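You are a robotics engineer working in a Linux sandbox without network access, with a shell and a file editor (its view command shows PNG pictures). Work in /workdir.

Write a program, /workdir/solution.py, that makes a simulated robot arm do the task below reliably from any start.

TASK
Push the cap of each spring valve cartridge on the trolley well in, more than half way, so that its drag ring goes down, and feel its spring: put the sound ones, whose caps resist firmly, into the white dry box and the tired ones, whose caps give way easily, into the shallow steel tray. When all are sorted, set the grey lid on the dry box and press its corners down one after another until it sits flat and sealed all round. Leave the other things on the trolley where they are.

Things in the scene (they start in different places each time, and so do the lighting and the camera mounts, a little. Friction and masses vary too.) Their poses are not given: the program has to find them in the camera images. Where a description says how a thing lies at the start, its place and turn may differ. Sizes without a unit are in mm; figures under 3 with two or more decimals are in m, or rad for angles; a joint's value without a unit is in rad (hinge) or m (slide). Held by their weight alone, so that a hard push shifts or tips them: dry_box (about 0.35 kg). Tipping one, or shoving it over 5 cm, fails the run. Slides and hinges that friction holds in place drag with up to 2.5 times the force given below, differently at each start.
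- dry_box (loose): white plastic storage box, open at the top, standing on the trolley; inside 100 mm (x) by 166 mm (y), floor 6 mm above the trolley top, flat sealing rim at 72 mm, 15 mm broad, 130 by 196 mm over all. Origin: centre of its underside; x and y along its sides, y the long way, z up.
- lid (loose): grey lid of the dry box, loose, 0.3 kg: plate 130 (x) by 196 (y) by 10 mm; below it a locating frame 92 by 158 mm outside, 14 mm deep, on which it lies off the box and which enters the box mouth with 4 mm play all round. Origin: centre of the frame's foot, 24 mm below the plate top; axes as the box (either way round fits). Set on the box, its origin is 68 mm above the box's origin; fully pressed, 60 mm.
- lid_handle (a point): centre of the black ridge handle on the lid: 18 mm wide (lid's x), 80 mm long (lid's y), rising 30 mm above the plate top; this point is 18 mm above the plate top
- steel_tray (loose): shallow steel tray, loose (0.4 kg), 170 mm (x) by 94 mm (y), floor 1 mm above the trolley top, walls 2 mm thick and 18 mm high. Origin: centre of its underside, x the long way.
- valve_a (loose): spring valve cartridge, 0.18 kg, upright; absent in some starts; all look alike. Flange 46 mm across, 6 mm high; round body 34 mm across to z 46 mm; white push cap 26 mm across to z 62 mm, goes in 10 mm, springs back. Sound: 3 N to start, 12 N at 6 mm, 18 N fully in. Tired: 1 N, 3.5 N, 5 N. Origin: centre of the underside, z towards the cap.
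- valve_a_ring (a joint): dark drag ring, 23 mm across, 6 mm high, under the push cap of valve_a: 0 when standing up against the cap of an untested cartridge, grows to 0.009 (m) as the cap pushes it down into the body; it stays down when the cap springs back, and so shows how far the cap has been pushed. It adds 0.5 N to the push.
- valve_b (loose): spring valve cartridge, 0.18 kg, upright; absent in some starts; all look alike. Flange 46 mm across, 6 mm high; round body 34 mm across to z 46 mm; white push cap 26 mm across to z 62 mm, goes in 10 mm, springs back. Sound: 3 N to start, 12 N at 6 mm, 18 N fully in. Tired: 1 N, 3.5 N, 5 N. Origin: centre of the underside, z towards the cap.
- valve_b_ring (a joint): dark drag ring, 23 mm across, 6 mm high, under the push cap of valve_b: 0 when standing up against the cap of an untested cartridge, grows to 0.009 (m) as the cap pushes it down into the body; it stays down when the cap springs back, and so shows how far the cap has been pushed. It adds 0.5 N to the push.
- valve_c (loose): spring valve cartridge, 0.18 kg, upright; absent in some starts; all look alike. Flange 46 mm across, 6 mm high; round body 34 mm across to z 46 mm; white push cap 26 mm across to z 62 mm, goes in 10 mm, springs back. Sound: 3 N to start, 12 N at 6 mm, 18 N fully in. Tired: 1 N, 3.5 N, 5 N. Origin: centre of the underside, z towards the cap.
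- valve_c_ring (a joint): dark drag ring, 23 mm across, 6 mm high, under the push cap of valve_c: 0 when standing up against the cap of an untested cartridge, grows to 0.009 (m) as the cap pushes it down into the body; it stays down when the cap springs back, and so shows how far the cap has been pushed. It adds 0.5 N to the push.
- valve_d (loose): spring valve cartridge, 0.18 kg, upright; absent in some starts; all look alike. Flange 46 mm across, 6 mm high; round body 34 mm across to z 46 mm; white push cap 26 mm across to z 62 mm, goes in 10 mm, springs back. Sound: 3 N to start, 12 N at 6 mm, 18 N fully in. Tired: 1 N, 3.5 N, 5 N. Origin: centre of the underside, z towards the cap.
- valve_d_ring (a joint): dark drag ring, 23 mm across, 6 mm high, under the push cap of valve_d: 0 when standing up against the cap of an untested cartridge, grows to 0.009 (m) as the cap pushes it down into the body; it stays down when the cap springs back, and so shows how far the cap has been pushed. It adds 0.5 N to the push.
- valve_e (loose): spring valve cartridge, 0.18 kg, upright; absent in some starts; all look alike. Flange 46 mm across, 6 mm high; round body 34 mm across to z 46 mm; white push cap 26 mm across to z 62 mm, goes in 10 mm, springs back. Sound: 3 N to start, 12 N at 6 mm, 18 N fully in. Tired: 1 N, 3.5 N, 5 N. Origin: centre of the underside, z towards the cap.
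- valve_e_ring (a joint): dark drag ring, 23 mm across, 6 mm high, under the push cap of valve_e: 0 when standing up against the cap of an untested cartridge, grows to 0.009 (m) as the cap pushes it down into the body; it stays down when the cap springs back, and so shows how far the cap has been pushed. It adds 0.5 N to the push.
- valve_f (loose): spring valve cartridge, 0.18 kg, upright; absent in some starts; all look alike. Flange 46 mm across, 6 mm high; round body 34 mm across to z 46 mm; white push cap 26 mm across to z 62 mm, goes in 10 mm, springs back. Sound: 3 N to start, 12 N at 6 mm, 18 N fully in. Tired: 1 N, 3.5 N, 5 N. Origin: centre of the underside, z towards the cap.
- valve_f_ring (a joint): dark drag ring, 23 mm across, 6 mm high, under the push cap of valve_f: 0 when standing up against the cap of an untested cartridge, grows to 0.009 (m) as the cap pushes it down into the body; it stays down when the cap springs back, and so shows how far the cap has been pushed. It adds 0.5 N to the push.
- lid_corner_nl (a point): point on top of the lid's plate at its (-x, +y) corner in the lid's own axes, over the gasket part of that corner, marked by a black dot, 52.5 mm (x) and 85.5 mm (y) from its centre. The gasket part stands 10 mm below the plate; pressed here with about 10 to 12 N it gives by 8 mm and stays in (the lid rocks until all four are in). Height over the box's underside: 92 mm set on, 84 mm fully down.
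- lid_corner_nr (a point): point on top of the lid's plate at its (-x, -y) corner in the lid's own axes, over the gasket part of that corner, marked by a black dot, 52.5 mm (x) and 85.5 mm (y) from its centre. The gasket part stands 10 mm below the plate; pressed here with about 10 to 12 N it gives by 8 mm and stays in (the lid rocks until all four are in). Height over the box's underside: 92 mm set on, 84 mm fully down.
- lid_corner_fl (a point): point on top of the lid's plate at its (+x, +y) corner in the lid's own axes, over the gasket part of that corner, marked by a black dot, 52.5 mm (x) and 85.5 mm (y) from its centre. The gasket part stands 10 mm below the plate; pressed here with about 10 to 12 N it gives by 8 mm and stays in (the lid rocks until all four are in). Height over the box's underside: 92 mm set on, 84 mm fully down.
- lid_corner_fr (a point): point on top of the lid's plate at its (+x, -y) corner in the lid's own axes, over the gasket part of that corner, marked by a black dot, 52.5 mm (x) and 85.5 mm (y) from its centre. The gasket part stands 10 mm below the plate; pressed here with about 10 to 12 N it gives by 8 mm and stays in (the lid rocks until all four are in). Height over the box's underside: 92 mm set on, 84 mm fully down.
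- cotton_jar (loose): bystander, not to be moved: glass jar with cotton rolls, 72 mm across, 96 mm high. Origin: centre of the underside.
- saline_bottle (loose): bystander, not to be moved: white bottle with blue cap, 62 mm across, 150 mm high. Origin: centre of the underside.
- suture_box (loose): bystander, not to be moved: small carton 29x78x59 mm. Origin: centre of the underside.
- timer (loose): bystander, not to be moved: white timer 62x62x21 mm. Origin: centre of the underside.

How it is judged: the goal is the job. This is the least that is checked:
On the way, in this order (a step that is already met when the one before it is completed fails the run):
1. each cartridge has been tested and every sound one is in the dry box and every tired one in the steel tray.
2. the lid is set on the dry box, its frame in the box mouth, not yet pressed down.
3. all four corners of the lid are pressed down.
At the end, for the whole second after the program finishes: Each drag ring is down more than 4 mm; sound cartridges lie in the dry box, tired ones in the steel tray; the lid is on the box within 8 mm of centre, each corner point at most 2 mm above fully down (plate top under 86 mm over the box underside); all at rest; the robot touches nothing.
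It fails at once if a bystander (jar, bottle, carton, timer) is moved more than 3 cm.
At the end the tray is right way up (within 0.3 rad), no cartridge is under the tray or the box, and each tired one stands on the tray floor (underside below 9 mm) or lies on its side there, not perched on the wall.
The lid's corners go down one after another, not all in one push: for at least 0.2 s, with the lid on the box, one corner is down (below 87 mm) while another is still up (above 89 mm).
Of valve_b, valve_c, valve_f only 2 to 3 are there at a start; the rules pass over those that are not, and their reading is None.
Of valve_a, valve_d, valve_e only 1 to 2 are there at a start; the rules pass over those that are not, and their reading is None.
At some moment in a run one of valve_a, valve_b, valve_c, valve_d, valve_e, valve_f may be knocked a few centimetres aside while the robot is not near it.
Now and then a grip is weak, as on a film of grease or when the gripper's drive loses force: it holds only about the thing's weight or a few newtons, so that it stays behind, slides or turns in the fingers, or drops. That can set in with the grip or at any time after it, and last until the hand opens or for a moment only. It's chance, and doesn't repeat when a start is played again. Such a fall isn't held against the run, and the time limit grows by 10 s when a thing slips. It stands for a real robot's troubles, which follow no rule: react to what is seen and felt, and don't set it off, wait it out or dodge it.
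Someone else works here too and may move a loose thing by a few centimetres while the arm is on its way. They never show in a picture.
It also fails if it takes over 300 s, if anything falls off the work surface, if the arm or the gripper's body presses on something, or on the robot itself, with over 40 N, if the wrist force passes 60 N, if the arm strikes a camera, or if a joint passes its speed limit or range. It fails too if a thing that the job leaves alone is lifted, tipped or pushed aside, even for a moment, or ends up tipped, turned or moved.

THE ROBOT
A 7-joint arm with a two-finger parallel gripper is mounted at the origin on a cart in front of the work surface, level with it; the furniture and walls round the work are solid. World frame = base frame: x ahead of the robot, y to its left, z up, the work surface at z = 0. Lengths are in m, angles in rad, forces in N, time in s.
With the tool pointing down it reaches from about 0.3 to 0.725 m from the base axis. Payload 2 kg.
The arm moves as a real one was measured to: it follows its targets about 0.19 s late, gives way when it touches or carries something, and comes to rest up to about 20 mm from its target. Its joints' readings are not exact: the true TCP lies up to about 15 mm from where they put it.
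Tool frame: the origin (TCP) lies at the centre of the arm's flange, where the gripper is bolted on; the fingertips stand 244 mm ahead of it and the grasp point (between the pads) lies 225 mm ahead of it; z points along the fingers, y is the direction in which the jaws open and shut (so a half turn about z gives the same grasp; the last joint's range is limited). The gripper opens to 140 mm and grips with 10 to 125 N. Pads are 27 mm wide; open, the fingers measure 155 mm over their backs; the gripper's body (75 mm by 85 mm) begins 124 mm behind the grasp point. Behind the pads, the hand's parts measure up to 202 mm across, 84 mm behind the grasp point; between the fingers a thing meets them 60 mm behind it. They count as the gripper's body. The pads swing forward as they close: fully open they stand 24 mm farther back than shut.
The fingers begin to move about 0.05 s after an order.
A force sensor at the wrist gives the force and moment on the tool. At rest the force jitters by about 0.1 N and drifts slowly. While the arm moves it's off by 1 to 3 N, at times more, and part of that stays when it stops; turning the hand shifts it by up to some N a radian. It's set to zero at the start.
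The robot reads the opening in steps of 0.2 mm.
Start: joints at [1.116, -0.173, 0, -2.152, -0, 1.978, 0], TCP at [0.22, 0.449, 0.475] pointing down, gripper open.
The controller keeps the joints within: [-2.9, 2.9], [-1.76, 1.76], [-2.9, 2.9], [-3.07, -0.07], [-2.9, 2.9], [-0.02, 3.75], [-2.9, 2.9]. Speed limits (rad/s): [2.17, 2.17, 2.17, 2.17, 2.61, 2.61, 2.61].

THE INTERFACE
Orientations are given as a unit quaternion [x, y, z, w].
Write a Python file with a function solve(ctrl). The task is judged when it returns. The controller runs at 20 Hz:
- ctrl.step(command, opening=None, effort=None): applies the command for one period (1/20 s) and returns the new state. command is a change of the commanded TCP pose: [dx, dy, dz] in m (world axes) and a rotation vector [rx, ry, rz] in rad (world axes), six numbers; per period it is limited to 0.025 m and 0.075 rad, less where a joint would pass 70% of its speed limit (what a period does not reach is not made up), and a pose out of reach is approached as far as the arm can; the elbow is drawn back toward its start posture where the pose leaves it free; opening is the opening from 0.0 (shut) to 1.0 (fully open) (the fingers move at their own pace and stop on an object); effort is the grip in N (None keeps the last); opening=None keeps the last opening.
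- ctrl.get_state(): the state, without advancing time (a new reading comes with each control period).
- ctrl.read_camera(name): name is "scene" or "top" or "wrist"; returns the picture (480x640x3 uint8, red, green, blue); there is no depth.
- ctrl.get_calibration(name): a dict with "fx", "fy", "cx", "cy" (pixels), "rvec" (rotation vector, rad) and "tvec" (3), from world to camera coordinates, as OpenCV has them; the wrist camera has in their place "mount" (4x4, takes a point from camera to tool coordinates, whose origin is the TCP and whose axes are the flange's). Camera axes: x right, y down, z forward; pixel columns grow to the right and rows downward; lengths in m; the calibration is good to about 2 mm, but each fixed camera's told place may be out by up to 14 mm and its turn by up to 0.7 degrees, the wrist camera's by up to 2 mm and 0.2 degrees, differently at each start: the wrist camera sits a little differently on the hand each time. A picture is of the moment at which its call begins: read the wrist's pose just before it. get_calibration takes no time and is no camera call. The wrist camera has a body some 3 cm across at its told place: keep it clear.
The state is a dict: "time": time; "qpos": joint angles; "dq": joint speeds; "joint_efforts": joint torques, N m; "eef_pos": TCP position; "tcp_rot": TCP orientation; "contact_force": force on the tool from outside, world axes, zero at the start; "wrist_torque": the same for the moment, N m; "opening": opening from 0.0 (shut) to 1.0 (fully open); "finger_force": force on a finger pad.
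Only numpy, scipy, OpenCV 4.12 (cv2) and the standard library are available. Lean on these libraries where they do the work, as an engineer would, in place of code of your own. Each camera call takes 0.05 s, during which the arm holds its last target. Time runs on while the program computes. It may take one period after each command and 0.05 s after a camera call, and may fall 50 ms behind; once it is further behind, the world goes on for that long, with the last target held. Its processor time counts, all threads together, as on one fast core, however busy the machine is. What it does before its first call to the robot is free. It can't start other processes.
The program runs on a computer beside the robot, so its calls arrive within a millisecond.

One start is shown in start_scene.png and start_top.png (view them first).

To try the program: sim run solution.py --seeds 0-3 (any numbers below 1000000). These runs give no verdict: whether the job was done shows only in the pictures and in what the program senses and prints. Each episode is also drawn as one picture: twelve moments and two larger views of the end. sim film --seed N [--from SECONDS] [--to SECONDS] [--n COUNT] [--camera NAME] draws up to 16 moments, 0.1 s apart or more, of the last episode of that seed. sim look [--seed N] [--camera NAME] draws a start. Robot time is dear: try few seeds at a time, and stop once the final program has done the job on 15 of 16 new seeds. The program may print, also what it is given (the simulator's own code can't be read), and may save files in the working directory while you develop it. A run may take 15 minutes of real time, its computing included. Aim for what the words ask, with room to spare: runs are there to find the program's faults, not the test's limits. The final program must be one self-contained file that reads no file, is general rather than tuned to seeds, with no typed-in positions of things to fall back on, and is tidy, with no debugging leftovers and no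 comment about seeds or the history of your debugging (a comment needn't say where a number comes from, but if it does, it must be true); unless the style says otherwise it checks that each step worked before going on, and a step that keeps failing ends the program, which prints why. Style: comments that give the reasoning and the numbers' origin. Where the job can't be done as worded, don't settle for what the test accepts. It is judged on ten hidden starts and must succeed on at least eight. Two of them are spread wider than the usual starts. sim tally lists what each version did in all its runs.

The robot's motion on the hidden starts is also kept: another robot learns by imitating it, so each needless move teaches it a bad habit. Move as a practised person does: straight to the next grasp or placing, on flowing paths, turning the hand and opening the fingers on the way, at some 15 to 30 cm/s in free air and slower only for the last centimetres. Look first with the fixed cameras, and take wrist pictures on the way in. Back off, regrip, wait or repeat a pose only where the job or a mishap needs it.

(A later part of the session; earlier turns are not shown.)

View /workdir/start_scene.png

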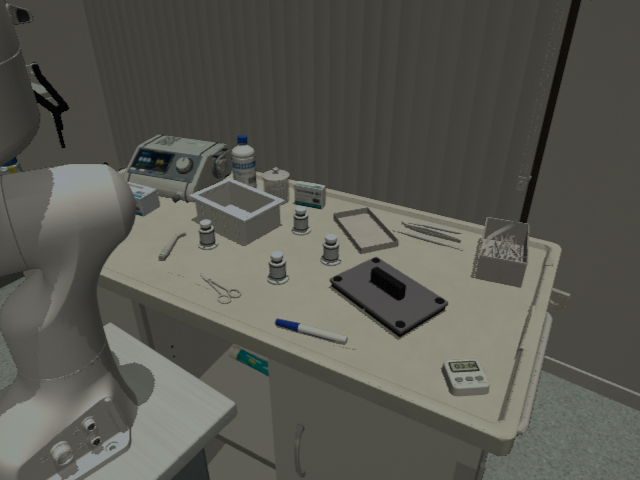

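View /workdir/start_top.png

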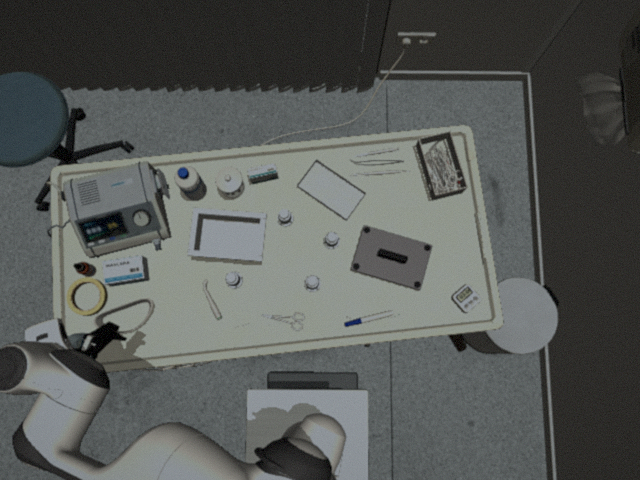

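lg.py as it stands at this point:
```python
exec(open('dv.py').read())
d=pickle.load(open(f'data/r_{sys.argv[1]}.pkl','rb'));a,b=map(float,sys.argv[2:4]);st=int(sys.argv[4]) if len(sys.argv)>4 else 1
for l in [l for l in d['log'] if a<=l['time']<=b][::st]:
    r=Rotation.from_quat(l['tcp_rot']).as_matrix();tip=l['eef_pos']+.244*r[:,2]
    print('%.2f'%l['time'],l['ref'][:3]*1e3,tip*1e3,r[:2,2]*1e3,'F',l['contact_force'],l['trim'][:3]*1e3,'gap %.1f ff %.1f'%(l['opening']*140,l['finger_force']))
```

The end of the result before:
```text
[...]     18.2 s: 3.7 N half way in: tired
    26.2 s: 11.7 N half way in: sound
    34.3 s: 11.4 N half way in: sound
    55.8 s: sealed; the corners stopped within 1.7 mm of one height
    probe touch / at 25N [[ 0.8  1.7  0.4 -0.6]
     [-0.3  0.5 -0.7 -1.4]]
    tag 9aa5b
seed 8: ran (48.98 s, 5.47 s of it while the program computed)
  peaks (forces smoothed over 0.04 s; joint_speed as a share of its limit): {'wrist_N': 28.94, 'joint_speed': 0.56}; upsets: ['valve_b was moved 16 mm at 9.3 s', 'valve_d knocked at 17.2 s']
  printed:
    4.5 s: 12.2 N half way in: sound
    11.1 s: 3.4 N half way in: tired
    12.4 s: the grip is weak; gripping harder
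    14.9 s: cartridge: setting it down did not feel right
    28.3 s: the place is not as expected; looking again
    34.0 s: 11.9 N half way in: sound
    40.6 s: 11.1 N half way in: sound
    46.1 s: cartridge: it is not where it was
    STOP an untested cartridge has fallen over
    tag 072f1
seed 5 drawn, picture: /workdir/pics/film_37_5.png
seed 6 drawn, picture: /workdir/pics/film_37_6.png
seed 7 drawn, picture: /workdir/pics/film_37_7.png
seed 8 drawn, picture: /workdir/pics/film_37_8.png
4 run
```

```bash
cd /workdir; cat > nn.py <<'E'
import sys,re
a,b=map(float,sys.argv[2:4]);L=[l for l in open(f'data/n_{sys.argv[1]}.txt') if l.strip() and a<=float(l.split()[0])<=b]
out=[]
for l in L:
    m=re.search(r'fit (\w+) pic (\d+).* m (-?[\d.]+) sh ([\d.]+)',l)
    if m:
        k=m.group(1,2);s=float(m[3])
        if out and out[-1][0]==k:
            if s>out[-1][1]: out[-1][1:3]=s,l
            out[-1][3].append(m[3]);continue
        out.append([k,s,l,[m[3]]])
    else: out.append([None,0,l,[]])
for k,s,l,o in out: print(l.rstrip()[:330],' '.join(sorted(o,reverse=True)[1:4]))
E
python3 nn.py b6056 5 66; python3 lg.py b6056 5.5 9.3 2
```

```bash
cd /workdir; python3 nn.py 072f1 0 1.2; python3 nn.py 072f1 12 50
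```

View /workdir/pics/film_37_8.png

```text
5.36 lower False err [-1.8  0.4 -0.9  0.4] 
5.56 grip gap 31.2 [ -0.2   0.5 266.6] 
5.56 place 
5.56 choose_slot (array([  0., -50.,   6.]), np.float64(1.5395958712799658)) 
7.26    fit box pic 6 wrist [ 574.3 -354.2    3. ] yaw 3.087 [-1.9  0.2] m 0.29 sh 0.37 tip [ 531.5 -159.9  143.9] 0.14 0.03
7.56    fit box pic 7 wrist [ 571.2 -354.3    9. ] yaw 3.086 [-4.1  3.6] m 0.90 sh 0.58 tip [ 558.9 -228.4  143.3] 0.56 -0.15
7.86    fit box pic 8 wrist [ 571.4 -355.3   10.7] yaw 3.084 [-7.1  5. ] m 0.84 sh 0.74 tip [ 576.1 -284.1  135.2] 
8.01    fit box pic 9 wrist [ 571.5 -355.5   10. ] yaw 3.085 [-8.5  4.9] m 0.86 sh 0.72 tip [ 575.4 -296.4  129.4] 0.64
8.01 travel None err [ 1.6  8.8 90.9  9.6] 
8.91 lower True err [-0.1  0.7  1.5  1.4] 
9.06 find_again 
9.81 travel None err [  1.6   1.1 -14.7   1.7] 
10.72    fit valve pic 10 wrist [ 574.4 -316.5   19.1] yaw 1.672 [-51.2 237.2] m 0.35 sh 1.00 tip [ 575.  -302.4  131.8] 0.34 0.34 0.34
11.47 travel None err [ -0.3   2.  -16.1   1.7] 
13.41    fit valve pic 11 wrist [ 522.3 -119.     6.8] yaw -0.050 [-4.8 -3.7] m 0.61 sh 0.82 tip [ 574.4 -302.5  240.4] 0.60 0.42 0.39
13.66    fit valve pic 12 wrist [625.5 -75.4  31.2] yaw 0.346 [-956.4  127.7] m 0.40 sh 0.83 tip [ 575.4 -303.6  239.1] 0.37
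13.66 approach 
13.66 grip_yaw -0.13134372685991114 
14.36    fit valve pic 13 wrist [625.3 -72.6  31.2] yaw 0.377 [-960.5   94.4] m 0.37 sh 0.18 tip [ 586.5 -240.1  213.9] 0.23
14.36 grip_yaw -0.13134372685991114 
14.66    fit valve pic 14 wrist [684.8 -73.6  31.2] yaw 0.271 [-950.8  161.6] m 0.52 sh 0.44 tip [ 588.2 -199.5  187.4] 0.00
14.66 grip_yaw -0.13134372685991114 
14.96    fit valve pic 15 wrist [616.5 -56.   31.2] yaw 0.335 [-956.4  139.3] m 0.38 sh 0.52 tip [ 591.2 -149.7  149.8] 0.19 0.05
14.96 grip_yaw -0.13134372685991114 
15.26    fit valve pic 16 wrist [617.3 -49.5  31.2] yaw 0.419 [-964.4   63.2] m 0.31 sh 0.64 tip [ 593.8 -104.6  122.4] 0.12 0.07
15.26 grip_yaw -0.13134372685991114 
15.56    fit valve pic 17 wrist [565.5 -55.7  31.1] yaw 0.484 [-971.3   35. ] m 0.22 sh 1.00 tip [597.4 -79.9  90.9] 0.15 0.08
15.56 grip_yaw -0.13134372685991114 
15.61 travel None err [ 0.6 -4.8 71.8 34.3] 
15.61 find_again 
16.16 travel None err [  2.9   0.4 -17.7   1.7] 
17.02    fit valve pic 18 wrist [670.9  24.4  30. ] yaw -1.070 [-547.   753.9] m 0.41 sh 0.56 tip [597.4 -75.5 133.9] 0.40 0.40 0.35
17.22    fit valve pic 19 wrist [676.9  30.4  30. ] yaw -0.870 [-685.9  630.2] m 0.00 sh 0.00 tip [596.7 -75.5 132.8] 0.00 0.00
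17.22 approach 
17.22 grip_yaw 2.198514659525924 
17.42    fit valve pic 20 wrist [676.9  30.4  30. ] yaw -0.870 [-685.9  630.2] m 0.00 sh 0.00 tip [596.5 -75.5 131.9] 0.00
17.42 grip_yaw 2.198514659525924 
17.72    fit valve pic 21 wrist [618.7  74.3  30. ] yaw -0.924 [-651.   666.3] m 0.15 sh 0.33 tip [601.8 -66.1 130.8] 0.00 0.00
17.72 grip_yaw 2.198514659525924 
18.02    fit valve pic 22 wrist [622.5  78.3  30. ] yaw -0.804 [-728.1  580.8] m 0.40 sh 0.13 tip [609.7 -46.5 131.5] 0.00 -0.04
18.02 grip_yaw 2.198514659525924 
18.32    fit valve pic 23 wrist [646.9  -6.3  30. ] yaw -1.322 [-340.9  866.6] m 0.13 sh 0.12 tip [617.4 -30.4 130.9] 0.09 -0.03
18.32 grip_yaw 2.198514659525924 
18.62    fit valve pic 24 wrist [646.5  -5.9  30. ] yaw -1.353 [-315.4  876.7] m 0.30 sh 0.14 tip [625.3 -11.8 131.1] -0.03 -0.01
18.62 grip_yaw 2.198514659525924 
18.92    fit valve pic 25 wrist [640.8  -8.6  30. ] yaw -1.405 [-267.6  892. ] m 0.09 sh 0.14 tip [633.    4.8 131. ] 0.00 0.00
18.92 grip_yaw 2.198514659525924 
19.22    fit valve pic 26 wrist [639.6  66.7  30. ] yaw -0.748 [-758.4  541.5] m 0.21 sh 0.20 tip [640.3  21.6 124.7] 0.00 0.00
19.22 grip_yaw 2.198514659525924 
19.52    fit valve pic 27 wrist [636.1 -11.2  30. ] yaw -1.411 [-262.6  893.3] m 0.45 sh 0.11 tip [648.1  37.8 100.4] 0.14 -0.05
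19.52 grip_yaw 2.198514659525924 
19.77    fit valve pic 28 wrist [669.5  26.7  30. ] yaw -1.065 [-550.1  751.6] m 0.03 sh 0.18 tip [651.2  42.6  82.1] 0.00 0.00
19.77 grip_yaw 2.198514659525924 
19.77 travel None err [ -3.3  -4.4  75.1 -52.4] 
19.77 find_again 
20.32 travel None err [  0.4  -1.5 -18.6  -0.1] 
21.14    fit valve pic 29 wrist [696.6  61.   26.4] yaw -3.138 [996.  -46.6] m 0.39 sh 1.00 tip [652.1  43.  133.1] 0.39 0.33 0.32
21.39    fit valve pic 30 wrist [696.8  61.7  23.8] yaw -2.985 [996.1 -51.1] m 0.36 sh 0.84 tip [652.   42.1 132.6] 0.09
21.39 approach 
21.39 grip_yaw -0.04862284652283644 
21.59    fit valve pic 31 wrist [688.4 104.2  23.9] yaw -2.605 [949.4 309. ] m 0.39 sh 0.62 tip [651.8  42.9 132.2] 0.37
21.59 grip_yaw -0.05580373877269973 
21.89    fit valve pic 32 wrist [697.   64.4  23.8] yaw -2.967 [994.  -94.8] m 0.30 sh 0.80 tip [656.5  44.7 129.8] 0.21
21.89 grip_yaw -0.05580373877269973 
22.19    fit valve pic 33 wrist [694.2  54.8  23.9] yaw -2.712 [992.7 110.8] m 0.32 sh 0.78 tip [668.3  47.7 131.4] 0.28 0.25
22.19 grip_yaw -0.05580373877269973 
22.49    fit valve pic 34 wrist [695.6  60.   23.9] yaw -2.858 [998.6 -10.7] m 0.37 sh 0.61 tip [679.6  49.8 130.5] 0.22
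22.49 grip_yaw -0.034485683259765976 
22.79    fit valve pic 35 wrist [695.8  87.9  23.9] yaw -2.672 [978.6 198.5] m 0.30 sh 0.84 tip [691.2  52.5 131.1] 0.26 0.26
22.79 grip_yaw -0.034485683259765976 
23.09    fit valve pic 36 wrist [695.5  55.9  23.9] yaw -2.750 [997.6  53.9] m 0.39 sh 0.77 tip [702.4  54.5 131.1] 
23.09 grip_yaw 0.053953490266126725 
23.39    fit valve pic 37 wrist [695.   58.7  23.9] yaw -2.814 [998.5  22.9] m 0.36 sh 0.84 tip [713.8  56.9 121.3] 
23.39 grip_yaw 0.028899116718279272 
23.69    fit valve pic 38 wrist [694.8  61.9  23.8] yaw -2.909 [998.  -22.2] m 0.29 sh 0.83 tip [723.2  56.9  92.1] 
23.69 grip_yaw 0.028899116718279272 
23.74 travel None err [-0.3 -1.7 75.6 54.6] 
23.74 pick 
24.09 lower True err [ 3.2 -0.4 54.   4.1] 
24.09 find_again 
24.74 travel None err [  3.4   0.4 -18.3  -0.4] 
25.65    fit valve pic 39 wrist [808.7  71.1  36.9] yaw 0.247 [-961.4 -227.8] m 0.34 sh 1.00 tip [729.8  58.6 133.9] 0.33 0.32 0.31
26.45 travel None err [ -1.2   0.4 -15.6   0.5] 
28.51    fit valve pic 40 wrist [697.8 284.3  38.3] yaw -2.157 [950.9 281.3] m 0.37 sh 1.00 tip [728.8  58.9 241.4] 0.35 0.34 0.34
30.66 travel None err [ 0.9  9.7  4.5 -3.2] 
32.87    fit valve pic 41 wrist [ 523.3 -121.9    8.5] yaw -0.050 [-5.4  0.7] m 0.64 sh 0.99 tip [ 573.9 -352.9  248.4] 0.64 0.41 0.39
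33.12    fit valve pic 42 wrist [ 628.9 -378.9   32.6] yaw 1.795 [979.6 200.9] m 0.39 sh 0.61 tip [ 574.2 -353.1  250.4] 0.29 0.22
33.12 approach 
33.12 grip_yaw 0.19849038746156777 
33.32    fit valve pic 43 wrist [ 628.4 -377.3   32.6] yaw 1.666 [984.3 176.3] m 0.37 sh 0.60 tip [ 575.1 -353.   249.1] 0.37 0.21
33.32 grip_yaw 0.18523909853381237 
33.62    fit valve pic 44 wrist [ 666.5 -377.3   32.5] yaw 2.238 [911.6 410.9] m 0.31 sh 0.92 tip [ 610.  -357.   205.5] 0.29 0.27
33.62 grip_yaw 0.18523909853381237 
33.92    fit valve pic 45 wrist [ 629.4 -379.8   32.6] yaw 1.635 [965.4 260.8] m 0.33 sh 0.62 tip [ 650.5 -367.7  122. ] 0.25 0.21
33.92 grip_yaw 0.18523909853381237 
33.92 travel None err [ -7.5   4.6 101.4 -17.3] 
33.92 pick 
34.77 lower False err [ 1.1 -0.   0.  -2. ] 
35.12 find_again 
36.12 travel None err [  0.3   1.2 -14.7   0.5] 
36.98    fit valve pic 46 wrist [ 574.  -304.7   13.4] yaw 0.050 [-4.  15.5] m 0.68 sh 0.88 tip [ 659.7 -370.8  131.3] 0.68 0.35 0.34
37.23    fit valve pic 47 wrist [ 574.  -305.7   17.5] yaw 0.050 [-6.5 19.7] m 0.64 sh 1.00 tip [ 660.7 -371.6  130.2] 
37.23 approach 
37.23 grip_yaw 1.5395958712799658 
37.93    fit valve pic 48 wrist [ 479.8 -228.     8.9] yaw 0.000 [-0.  0.] m 0.66 sh 0.93 tip [ 616.9 -329.2  131.6] 0.03
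38.23    fit valve pic 49 wrist [ 479.1 -228.     8.5] yaw 0.000 [-0.  0.] m 0.59 sh 1.00 tip [ 571.2 -290.8  131.6] 
38.53    fit valve pic 50 wrist [ 478.8 -227.7    7.3] yaw -0.000 [-0.  0.] m 0.61 sh 0.63 tip [ 523.2 -259.8  126.2] 
38.83    fit valve pic 51 wrist [ 478.7 -227.7    9.1] yaw 0.000 [-0.  0.] m 0.63 sh 1.00 tip [ 486.5 -235.8  111.3] 
38.88 travel None err [  1.9  -5.1  72.  -45.7] 
39.83 push [ 478.8 -227.7   71.  1539.6] 105.0/0.0 102.5/-1.0 100.5/-0.9 98.6/-0.6 96.3/-0.5 93.4/-0.3 90.3/-0.4 86.9/-0.6 83.4/-0.5 79.8/-0.5 76.4/-0.6 73.0/-1.0 69.8/-0.3 67.0/2.1 64.9/2.8 63.3/3.8 61.8/4.4 60.3/4.9 59.9/11.4 59.7/16.2 lat [-3.5  2.2 16.2] 
40.53 pick 
41.38 lower False err [-1.2  1.   1.  -3.4] 
41.58 grip gap 31.0 [  0.4  -0.  269. ] 
41.58 place 
41.58 choose_slot (array([-42.,   0.,   1.]), np.float64(1.5395147284882302)) 
43.78    fit tray pic 52 wrist [555.3 272.3   7.7] yaw 2.951 [-0.  -0.2] m 0.97 sh 0.11 tip [555.5 115.8 131.1] 0.77 0.43
44.08    fit tray pic 53 wrist [555.2 273.6   7.6] yaw 2.935 [-0.1 -0.8] m 0.86 sh 0.25 tip [575.8 188.2 130.4] 0.39
44.38    fit tray pic 54 wrist [551.5 275.2   7.2] yaw 2.926 [-0.8 -2.1] m 0.67 sh 0.56 tip [587.1 247.5  99.9] 0.39
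44.53    fit tray pic 55 wrist [551.9 275.6   5.3] yaw 2.926 [-4.4 -2.2] m 0.68 sh 0.61 tip [592.4 259.7  85.3] 
44.53 travel None err [-0.5 -6.5 53.5 20.4] 
45.13 lower True err [-0.7 -0.4  8.6 -0.8] 
45.28 find_again 
46.03 travel None err [  0.9  -0.5 -14.7  -2.4] 
47.05    fit valve pic 56 wrist [515.5 153.1  13.5] yaw -0.050 [-14.2   6.9] m 0.69 sh 0.98 tip [592.9 264.2 133.9] 0.68 0.37 0.35
47.80 travel None err [ -0.8  -0.8 -15.4  -1.8] 
50.24    fit valve pic 57 wrist [560.7 420.1  36.5] yaw -2.668 [942.6 323.2] m 0.38 sh 1.00 tip [592.  264.  242.3] 0.37 0.33 0.33
52.99 travel None err [-0.3  9.2  6.4 -0.9] 
55.15    fit valve pic 58 wrist [ 522.1 -121.6    9.2] yaw -0.000 [-2.7 -2.1] m 0.72 sh 0.57 tip [ 571.9 -351.5  250.3] 0.70 0.66 0.64
57.95 travel None err [ -1.7 -11.4   9.9   2.3] 
59.91    fit valve pic 59 wrist [700.2 312.2  34. ] yaw 2.679 [ 807.5 -559.3] m 0.33 sh 0.99 tip [551.7 272.4 250.5] 0.32 0.32 0.31
61.41 travel None err [-3.4  6.   6.4 -2.4] 
63.52    fit valve pic 60 wrist [595.6 260.    7.8] yaw 0.100 [-14.3  -4.8] m 0.66 sh 0.83 tip [637.   27.2 251.1] 0.65 0.48 0.46
63.83    fit valve pic 61 wrist [595.4 260.8   6.4] yaw 0.100 [-14.3  -4.8] m 0.65 sh 0.82 tip [637.2  25.5 251.1] 
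63.83 approach 
63.83 grip_yaw 1.5395958712799658 
64.03    fit valve pic 62 wrist [474.9 -23.5   9. ] yaw -0.000 [-0.  0.] m 0.57 sh 1.00 tip [637.6  25.5 250. ] 0.02
64.33    fit valve pic 63 wrist [475.  -23.3   9.6] yaw -0.000 [-0.  0.] m 0.57 sh 1.00 tip [611.1  14.6 207.7] 
64.62    fit valve pic 64 wrist [474.4 -22.7   9.2] yaw -0.000 [-0.  0.] m 0.56 sh 1.00 tip [536.6  -9.3 145.4] 
64.92    fit valve pic 65 wrist [474.8 -22.3  10.5] yaw 0.000 [-0.  0.] m 0.65 sh 1.00 tip [487.3 -16.5 105.7] 
64.92 travel None err [12.6  6.  71.6 -4.5] 
5.51 [428.8 117.3  30.9] [427.8 117.3  28. ] [-1.8 -0.2] F [-5.2 -1.   6.7] [0.3 0.1 2. ] gap 31.2 ff 49.9
5.61 [428.8 117.3  33.5] [428.4 117.4  29. ] [-0.   0.6] F [-1.  -0.1 -1.4] [0.3 0.1 2.4] gap 31.2 ff 49.0
5.71 [428.8 117.3  46.5] [427.2 117.1  29.5] [-3.6 -0.3] F [-1.  -0.1 -2.8] [0.4 0.1 2.6] gap 31.2 ff 48.9
5.81 [428.8 117.3  69.9] [426.1 117.8  34.3] [-9.5 -0.5] F [-1.7 -0.2 -3.2] [0.4 0.1 2.7] gap 32.6 ff 23.2
5.91 [431.6 110.   93.1] [427.  119.1  46.8] [-13.3  -0.2] F [-1.2  0.5 -3.4] [0.4 0.1 2.7] gap 32.6 ff 21.1
6.01 [438.1  93.  110.8] [430.4 118.6  66.6] [-11.1   1.2] F [-1.4  1.9 -2.7] [0.4 0.1 2.7] gap 28.5 ff 100.7
6.11 [447.6  68.3 123.6] [435.5 110.5  89.4] [-4.8  2.4] F [-2.3  2.4 -1.5] [0.3 0.  2.8] gap 28.5 ff 100.0
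6.21 [457.3  43.1 132.2] [442.   92.7 110.9] [1.2 4. ] F [-1.8  2.2  0.3] [0.2 0.  2.8] gap 28.5 ff 100.0
6.31 [467.   17.9 137.4] [449.5  67.5 127.2] [5.8 6.8] F [-1.2  0.7 -0.5] [0.2 0.  2.8] gap 28.5 ff 100.1
6.41 [476.7  -7.3 140.3] [457.7  40.  136.5] [8.4 9.2] F [-1.   0.7 -0.8] [0.2 0.1 2.7] gap 28.5 ff 100.2
6.51 [486.4 -32.5 141.7] [466.1  13.7 140.2] [8.9 9.4] F [-1.3  0.7 -1.7] [0.2 0.1 2.7] gap 28.5 ff 100.3
6.61 [496.1 -57.7 142.4] [475.  -11.2 140.9] [6.6 4.7] F [-1.1 -0.4 -2.2] [0.3 0.2 2.6] gap 28.5 ff 100.3
6.71 [505.9 -82.9 142.7] [484.3 -35.8 141. ] [ 3.1 -1.2] F [-1.   0.8 -2. ] [0.3 0.3 2.6] gap 28.5 ff 100.3
6.81 [ 515.6 -108.1  142.8] [494.1 -58.3 141.5] [0.8 3.8] F [-0.   0.8 -0.8] [0.4 0.3 2.6] gap 28.5 ff 100.3
6.91 [ 525.3 -133.3  142.9] [504.1 -82.8 142.6] [1.8 7.5] F [-0.9 -0.1 -2.1] [0.4 0.4 2.6] gap 28.5 ff 100.3
7.01 [ 535.  -158.5  142.9] [ 513.7 -109.1  143.5] [3.7 7. ] F [-1.5  0.7 -1.2] [0.4 0.4 2.6] gap 28.5 ff 100.3
7.11 [ 544.7 -183.7  142.9] [ 522.6 -135.1  144. ] [4.5 5.9] F [-1.6  0.6 -1. ] [0.5 0.4 2.6] gap 28.5 ff 100.3
7.21 [ 554.4 -208.9  142.9] [ 531.5 -159.9  143.9] [4.1 5.8] F [-0.6  0.  -2.2] [0.5 0.5 2.6] gap 28.5 ff 100.3
7.36 [ 568.2 -244.7  142.9] [ 545.2 -195.   143.4] [3.1 4.8] F [-0.9 -0.1 -0.7] [0.6 0.5 2.6] gap 28.5 ff 100.3
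7.46 [ 575.2 -262.8  141.6] [ 554.  -216.4  143.1] [2.  5.6] F [-1.3  0.7 -1.9] [0.7 0.5 2.6] gap 28.5 ff 100.3
7.61 [ 577.1 -283.4  138.2] [ 567.7 -251.8  142.6] [3.4 3.8] F [-0.6 -1.6 -1.2] [0.8 0.5 2.6] gap 28.5 ff 100.3
7.71 [ 575.5 -292.5  135.3] [ 573.1 -269.9  139.5] [1.9 0.9] F [-0.3  0.5 -1. ] [0.9 0.5 2.6] gap 28.5 ff 100.3
7.81 [ 574.5 -298.1  132.4] [ 576.1 -284.1  135.2] [ 1.9 -1.5] F [-0.1 -0.4 -1.6] [1.  0.6 2.6] gap 28.5 ff 100.3
7.96 [ 574.  -302.7  130.4] [ 575.4 -296.4  129.4] [-1.7 -1.7] F [-0.7 -0.5 -2. ] [1.  0.7 2.8] gap 28.5 ff 100.3
8.11 [ 573.9 -304.5  112.9] [ 574.1 -301.   127.9] [-1.9  0.1] F [-0.6 -0.3 -0.7] [0.9 0.7 3. ] gap 28.5 ff 100.3
8.21 [ 573.8 -304.9   94.9] [ 574.2 -302.5  124.9] [0.7 0.6] F [-0.8 -0.1  0.4] [0.9 0.7 3.2] gap 28.5 ff 100.3
8.31 [ 573.8 -305.1   76.9] [ 574.5 -303.5  114.1] [ 3.2 -0. ] F [-0.7 -0.4 -0.3] [0.9 0.7 3.2] gap 28.5 ff 100.3
8.41 [ 573.8 -305.2   62.3] [ 574.4 -303.5   96.5] [2.8 1.9] F [-0.8  0.5 -1. ] [0.9 0.7 3.1] gap 28.5 ff 100.3
8.51 [ 573.8 -305.2   52.2] [ 573.7 -303.4   76. ] [-0.6  3.4] F [-0.9  0.6 -2. ] [0.9 0.7 3.1] gap 28.5 ff 100.3
8.61 [ 573.8 -305.2   45.7] [ 572.9 -303.7   57.9] [-4.8  2.6] F [-1.2  0.3 -3.2] [0.9 0.6 3.2] gap 28.5 ff 100.3
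8.71 [ 573.8 -305.2   41.6] [ 572.8 -304.2   45.9] [-6.4  1.6] F [-0.7  0.1 -2. ] [0.9 0.6 3.4] gap 28.5 ff 100.3
8.81 [ 573.8 -305.2   37.6] [ 573.3 -304.5   40.7] [-5.1  0.8] F [-1.   0.  -2.5] [0.9 0.6 3.7] gap 28.5 ff 100.3
8.91 [ 573.8 -305.2   33.6] [ 573.7 -304.5   40. ] [-3.6  1.3] F [-2.9  0.6  2.8] [0.8 0.6 4. ] gap 28.5 ff 101.1
9.01 [ 573.8 -305.2   40. ] [ 574.3 -304.6   39.4] [-1.2  2.1] F [-0.4  0.1  0.6] [0.7 0.5 4. ] gap 38.3 ff 0.0
9.11 [ 574.6 -304.5   40. ] [ 574.7 -304.3   38.5] [1.  2.3] F [-0.8  0.3 -0.1] [0.6 0.5 4.1] gap 46.1 ff 0.0
9.21 [ 574.6 -304.5   47.8] [ 574.7 -304.1   38. ] [0.3 2.2] F [-0.9 -0.3 -0.3] [0.5 0.4 4.3] gap 46.1 ff 0.0
```

```text
0.87 valves [(0.8, [418.0, -197.0]), (0.78, [515.0, -61.0]), (0.77, [477.0, -152.0]), (0.76, [418.0, 88.0]), (0.75, [496.0, 79.0]), (0.45, [739.0, 133.0]), (0.42, [756.0, 94.0]), (0.33, [335.0, -118.0])] 
1.01 survey ('box', [648.0, -43.0]) ('tray', [548.0, 193.0]) ('lid', [552.0, -303.0]) ('bottle', [725.0, 309.0]) ('jar', [726.0, 205.0]) ('carton', [688.0, -385.0]) ('carton', [749.0, 115.0]) ('carton', [593.0, 397.0]) ('carton', [614.0, 404.0]) ('valve', [418.0, -197.0]) ('valve', [515.0, -61.0]) ('valve', [477.0, -152.0]) ('va 
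1.01 approach 
1.01 grip_yaw 1.6530871458365963 
12.16 grip gap 31.0 [  0.4  -0.5 267.8] 
12.16 place 
12.16 choose_slot (array([-44.,   0.,   1.]), np.float64(1.6524783899804691)) 
13.11    fit tray pic 15 wrist [559.6 195.5   7.4] yaw 0.133 [-0.7  1.4] m 0.96 sh 0.16 tip [518.2  35.6 121.7] 0.95
13.41    fit tray pic 16 wrist [558.  196.1   7.7] yaw 0.153 [ 0.1 -0.5] m 0.89 sh 0.30 tip [513.  108.4 123.8] 0.62
13.71    fit tray pic 17 wrist [557.1 197.3   8.4] yaw 0.145 [-0.3 -1.3] m 0.84 sh 0.56 tip [517.  167.8 114.2] 0.36
13.91    fit tray pic 18 wrist [556.2 197.4   9.6] yaw 0.145 [-1.9 -2.7] m 0.88 sh 0.60 tip [514.7 182.7  91.6] 
13.91 travel None err [ 1.3 -8.  57.5 13.2] 
14.76 lower True err [ 0.  -0.9 -2.  -0.3] 
14.86 find_again 
15.66 travel None err [  0.8  -0.1 -12.4  -1.8] 
16.41    fit valve pic 19 wrist [592.6 169.8  29. ] yaw 0.040 [799.3  68.6] m 0.37 sh 1.00 tip [513.9 189.9 134.4] 0.37 0.36 0.36
17.26 travel None err [ -0.4  -0.2 -15.8  -1.3] 
19.32    fit valve pic 20 wrist [703.  215.9  34.9] yaw 2.006 [ 582.5 -794.1] m 0.39 sh 1.00 tip [513.3 190.  242.3] 0.38 0.35 0.35
20.87 travel None err [-4.9  8.1  7.2 -1.6] 
22.92    fit valve pic 21 wrist [ 492.6 -139.4    9.6] yaw 0.100 [1.4 3. ] m 0.64 sh 0.80 tip [656.  -40.7 249.9] 0.63 0.63 0.63
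23.07    fit valve pic 22 wrist [ 426.  -159.8    8.5] yaw 0.100 [ 2.2 14.3] m 0.63 sh 0.96 tip [656.3 -42.5 250.6] 
23.07 approach 
23.07 grip_yaw 1.6530871458365963 
23.77    fit valve pic 23 wrist [ 425.5 -161.1    7.3] yaw 0.100 [ 2.2 14.3] m 0.54 sh 0.78 tip [567.5 -99.3 174.2] 0.51 0.05 0.02
23.77 grip_yaw 1.6530871458365963 
24.07    fit valve pic 24 wrist [ 425.9 -161.1    8.5] yaw 0.100 [ 2.2 14.3] m 0.60 sh 0.86 tip [ 493.2 -128.7  137.1] 0.44 0.05 -0.01
24.07 grip_yaw 1.8494366866859584 
24.37    fit valve pic 25 wrist [ 426.3 -161.4    8.5] yaw 0.100 [ 2.2 14.3] m 0.63 sh 0.72 tip [ 440.6 -153.8  104.4] 0.51 0.02 -0.01
24.37 grip_yaw 1.6530871458365963 
24.67    fit valve pic 26 wrist [ 426.8 -161.3    9. ] yaw 0.100 [ 2.2 14.3] m 0.63 sh 0.76 tip [ 428.  -156.1   96.6] 0.63 0.04 0.03
24.67 grip_yaw 1.6530871458365963 
24.92    fit valve pic 27 wrist [ 426.6 -161.4    8.4] yaw 0.100 [ 2.2 14.3] m 0.64 sh 0.76 tip [ 425.8 -160.3   92.6] 0.61 0.04 0.01
24.92 grip_yaw 1.6530871458365963 
24.92 travel None err [-0.8  1.  60.  62.7] 
24.92 pick 
25.62 lower False err [-1.   0.8  1.2  0.9] 
25.82 grip gap 30.8 [ -0.7  -0.8 269.3] 
25.82 place 
25.82 choose_slot (array([-42.,   0.,   1.]), np.float64(1.6544629760870542)) 
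27.52    fit tray pic 28 wrist [560.  193.9   7.5] yaw 0.139 [-1.2 -2.6] m 0.54 sh 0.25 tip [483.1  62.4 131. ] 
27.82    fit tray pic 29 wrist [559.6 197.2   7.8] yaw 0.149 [-1.5 -4.8] m 0.86 sh 0.50 tip [497.1 136.7 131.3] 
28.12    fit tray pic 30 wrist [556.8 197.2   9. ] yaw 0.145 [-2.5 -4.3] m 0.88 sh 0.57 tip [511.3 177.8 108.4] 
28.17 travel None err [-3.1 -7.6 60.1  2.6] 
28.27 lower True err [-1.6 -6.6 53.8  2.8] 
28.47    fit tray pic 31 wrist [556.2 197.6   9.7] yaw 0.144 [-3.7 -4. ] m 0.87 sh 0.61 tip [517.6 187.6  90. ] 
28.77    fit tray pic 32 wrist [556.  198.8   7.7] yaw 0.144 [-3.1 -3.8] m 0.69 sh 0.83 tip [524.1 223.4 124.2] 
29.07    fit tray pic 33 wrist [556.2 197.2  10.1] yaw 0.144 [-1.1 -3.7] m 0.78 sh 1.00 tip [537.1 288.3 175.8] 
29.27    fit tray pic 34 wrist [556.7 196.5   9.8] yaw 0.137 [-1.1 -1.4] m 0.68 sh 1.00 tip [544.9 300.  181.3] 
29.27 travel None err [-3.  -6.8  2.4  2.2] 
29.27 choose_slot (array([42.,  0.,  1.]), np.float64(1.6575134271417373)) 
29.47    fit tray pic 35 wrist [556.6 196.5  10.1] yaw 0.138 [-0.7  0.2] m 0.69 sh 1.00 tip [548.5 303.2 175.9] 
29.77    fit tray pic 36 wrist [557.6 196.4  11.5] yaw 0.143 [-0.7 -0.6] m 0.89 sh 1.00 tip [570.1 266.4 141.1] 
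30.07    fit tray pic 37 wrist [557.4 197.8   8.8] yaw 0.145 [-1.7  2.3] m 0.84 sh 0.74 tip [594.3 211.3  94.8] 
30.27    fit tray pic 38 wrist [557.2 198.    9. ] yaw 0.145 [-1.7  3. ] m 0.86 sh 0.69 tip [597.4 208.1  84.7] 
30.27 travel None err [-2.1  3.7 48.6 -5.2] 
30.92 lower True err [ 0.6  0.8  1.6 -0.6] 
31.02 approach 
31.02 grip_yaw 1.6530871458365963 
31.22    fit valve pic 39 wrist [504.8  85.6   9.3] yaw -0.000 [-0.  0.] m 0.69 sh 0.99 tip [600.1 204.8  37.1] 
31.52    fit valve pic 40 wrist [504.6  85.    8.3] yaw -0.000 [-0.  0.] m 0.63 sh 1.00 tip [601.1 203.9  65.2] 
31.82    fit valve pic 41 wrist [504.4  83.9   9.2] yaw -0.000 [-0.  0.] m 0.61 sh 1.00 tip [593.8 193.   92.7] 
32.12    fit valve pic 42 wrist [504.7  83.    9.7] yaw -0.000 [-0.  0.] m 0.46 sh 1.00 tip [552.9 134.1  92.1] 
32.42    fit valve pic 43 wrist [505.1  83.1   9. ] yaw -0.000 [-0.  0.] m 0.47 sh 1.00 tip [514.3  94.6  94.2] 
32.47 travel None err [ 3.4  7.6 58.7  0.6] 
33.47 push [ 505.    83.2   71.1 1653.1] 91.9/0.0 90.4/0.1 88.9/-0.4 87.3/0.1 85.6/0.7 83.5/1.0 81.0/0.8 78.1/0.4 74.9/-0.1 71.7/0.4 68.4/4.4 66.3/7.4 65.5/9.1 65.2/9.9 64.9/10.4 64.2/11.6 63.2/12.7 61.7/14.8 60.1/17.0 59.4/26.3 59.3/26.2 lat [-4.5  0.3 26.2] 
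34.02    fit box pic 44 top [658.8 -40.    8.7] yaw 0.084 [-14.3  -3.1] m 0.73 sh 1.00 tip [503.9  82.9  69.9] 
34.02 spot pic 44 [(0.67, [3.0, -3.0])] 
34.02 pick 
34.82 lower False err [-0.9 -0.6  2.3  0.3] 
35.02 grip gap 31.0 [  0.2  -0.2 268.3] 
35.02 place 
35.02 choose_slot (array([  0., -50.,   6.]), np.float64(1.6530871458365963)) 
35.22    fit box pic 45 wrist [652.2 -39.8  15.1] yaw 0.074 [-11.4  -2.5] m 0.77 sh 0.21 tip [504.6  83.   31.8] 
35.22    fit valve pic 45 wrist [657.3   6.9  14.9] yaw -0.015 [-0.   3.4] m 0.88 sh 0.35 tip [504.6  83.   31.8] 0.22
35.52    fit box pic 46 wrist [653.1 -42.6  14.8] yaw 0.065 [-11.1  -2.5] m 0.83 sh 0.27 tip [506.9  83.1  66.4] 
35.52    fit valve pic 46 wrist [659.2   6.1  11.1] yaw -0.015 [-0.   3.4] m 0.64 sh 0.71 tip [506.9  83.1  66.4] 
35.82    fit box pic 47 wrist [655.7 -44.4   9.7] yaw 0.067 [-10.1  -2. ] m 0.84 sh 0.57 tip [529.4  54.8 127.9] 0.41
35.82    fit valve pic 47 wrist [658.3   3.9  14.8] yaw -0.014 [2.1 3.8] m 0.60 sh 0.88 tip [529.4  54.8 127.9] 
36.12    fit box pic 48 wrist [658.3 -44.9   6.2] yaw 0.070 [-20.9  -2.5] m 0.71 sh 0.81 tip [572.1  -1.7 142.9] 
36.12    fit valve pic 48 wrist [658.3   3.3  13.3] yaw -0.011 [-5.2  3.8] m 0.57 sh 1.00 tip [572.1  -1.7 142.9] 
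36.42    fit box pic 49 wrist [657.7 -44.8   6.2] yaw 0.067 [-22.8  -0.3] m 0.86 sh 0.54 tip [624.8 -59.5 141.9] 
36.42    fit valve pic 49 wrist [721.3 -55.   12.4] yaw -0.012 [-6.7  4.8] m 0.21 sh 0.39 tip [624.8 -59.5 141.9] 0.19 0.00
36.72    fit box pic 50 wrist [657.2 -45.    6.6] yaw 0.064 [-21.1   2.1] m 0.58 sh 0.50 tip [652.6 -87.6 133.8] 0.29
36.72    fit valve pic 50 wrist [657.2   3.4  12.8] yaw -0.015 [-6.8  6.7] m 0.56 sh 0.56 tip [652.6 -87.6 133.8] 
36.72 travel None err [-8.3  7.4 96.9  1.4] 
37.57 lower True err [0.1 0.6 2.5 2.7] 
37.67 approach 
37.67 grip_yaw 1.6530871458365963 
37.87    fit valve pic 51 wrist [ 493.  -136.2    7.3] yaw 0.000 [-0.  0.] m 0.86 sh 0.36 tip [662.  -95.   39.4] 0.00 0.00
38.17    fit valve pic 52 wrist [ 492.6 -136.5    7.3] yaw 0.000 [-0.  0.] m 0.77 sh 0.66 tip [662.1 -93.3  67.5] 0.00 0.00
38.47    fit valve pic 53 wrist [ 492.3 -137.4    7.7] yaw 0.000 [-0.  0.] m 0.64 sh 1.00 tip [ 650.4 -100.    99. ] 0.23 0.00
38.77    fit valve pic 54 wrist [ 492.2 -138.3    7.9] yaw 0.000 [-0.  0.] m 0.53 sh 1.00 tip [ 583.5 -122.5   99.3] 0.06 -0.01
39.07    fit valve pic 55 wrist [ 493.1 -139.1   10.8] yaw 0.000 [-0.  0.] m 0.62 sh 0.97 tip [ 516.1 -132.8   98.4] 0.04 0.03 0.01
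39.22    fit valve pic 56 wrist [ 493.1 -138.9    9.4] yaw 0.000 [-0.  0.] m 0.58 sh 1.00 tip [ 500.9 -133.9   91.8] 0.05 0.01
39.22 travel None err [ 7.9  5.  58.3 -0.7] 
40.12 push [ 493.  -138.9   71.5 1653.1] 91.8/0.0 87.9/-0.5 86.5/-0.1 85.3/0.3 83.8/0.2 81.6/-0.3 78.8/-0.3 75.7/-0.2 72.4/-0.2 69.0/2.5 66.6/6.5 65.6/8.2 65.3/8.9 65.0/9.4 64.4/10.2 63.4/11.7 62.1/13.6 60.5/15.7 59.3/32.4 lat [-5.2  1.2 32.4] 
40.67    fit box pic 57 top [659.6 -40.    6.5] yaw 0.078 [-21.1   0.2] m 0.57 sh 1.00 tip [ 492.7 -137.9   69.9] 
40.67 spot pic 57 [(0.66, [-0.0, -3.0])] 
40.67 spot pic 57 [(0.47, [3.0, -0.0])] 
40.67 pick 
41.47 lower False err [-0.2 -0.   1.9  0.7] 
41.67 grip gap 31.0 [ -0.1  -1.  267.9] 
41.67 place 
41.67 choose_slot (array([-6.,  0.,  6.]), np.float64(1.6530871458365963)) 
41.87    fit box pic 58 wrist [651.5 -48.7  16.3] yaw 0.076 [-18.2   1.3] m 0.93 sh 0.11 tip [ 493.3 -138.6   31.5] 0.71
41.87    fit valve pic 58 wrist [ 617.9 -122.3   13.1] yaw 0.003 [2.6 1.6] m 0.18 sh 0.54 tip [ 493.3 -138.6   31.5] 0.00 0.00 0.00
42.17    fit box pic 59 wrist [653.6 -48.8  15.5] yaw 0.070 [-17.3   1.3] m 0.87 sh 0.14 tip [ 496.6 -136.6   66. ] 0.34
42.17    fit valve pic 59 wrist [663.5 -94.6  12.6] yaw 0.003 [2.6 1.6] m 0.62 sh 0.31 tip [ 496.6 -136.6   66. ] 0.24 0.01 0.00
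42.47    fit box pic 60 wrist [658.3 -44.6   5.9] yaw 0.073 [-26.2   0.2] m 0.58 sh 0.45 tip [ 529.1 -115.8  123.9] 0.38
42.47    fit valve pic 60 wrist [664.4 -94.4  11.4] yaw 0.008 [-0.3  1.6] m 0.58 sh 0.85 tip [ 529.1 -115.8  123.9] 0.13 0.00
42.77    fit box pic 61 wrist [659.5 -43.9   2.9] yaw 0.070 [-26.6   0.6] m 0.86 sh 0.51 tip [588.  -77.  139.1] 0.33
42.77    fit valve pic 61 wrist [664.2 -93.6   9.8] yaw 0.008 [-2.3  1.8] m 0.62 sh 0.99 tip [588.  -77.  139.1] 0.21 0.21 0.00
43.07    fit box pic 62 wrist [657.4 -44.2   6.7] yaw 0.067 [-24.5   3.1] m 0.86 sh 0.54 tip [638.2 -51.2 131.4] 0.46
43.07    fit valve pic 62 wrist [662.5 -94.   12.4] yaw 0.005 [-1.2  3.6] m 0.47 sh 1.00 tip [638.2 -51.2 131.4] 0.20 0.07 0.00
43.12 travel None err [-7.  -3.7 93.4  4.4] 
44.12 lower True err [1.4 0.  2.6 0.6] 
44.22 approach 
44.22 grip_yaw 1.6530871458365963 
45.42    fit valve pic 63 wrist [ 369.  -166.6    6.9] yaw -0.000 [ 0. -0.] m 0.06 sh 1.00 tip [ 545.7 -126.4  106.5] 0.04 -0.00
45.72    fit valve pic 64 wrist [ 454.7 -132.7    7.3] yaw -0.000 [0. 0.] m 0.05 sh 0.66 tip [ 480.5 -162.4   99.8] 0.01 0.00
46.02    fit valve pic 65 wrist [ 453.9 -157.8    7.5] yaw -0.000 [-0.  0.] m 0.13 sh 0.82 tip [ 440.9 -188.1   92.7] 0.01 -0.00
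46.07 travel None err [ 5.2  3.6 58.8 -1.2] 
46.07 find_again 
46.57 travel None err [  2.    0.4 -20.1   2.1] 
47.27    fit valve pic 66 wrist [ 368.3 -279.    19.4] yaw 2.501 [ 502.7 -855. ] m 0.41 sh 1.00 tip [ 434.6 -190.   135.9] 0.38 0.32 0.28
47.52    fit valve pic 67 wrist [ 368.  -279.3   19.3] yaw 2.473 [ 498.1 -858.3] m 0.39 sh 1.00 tip [ 433.8 -190.2  134.7] 0.23
```

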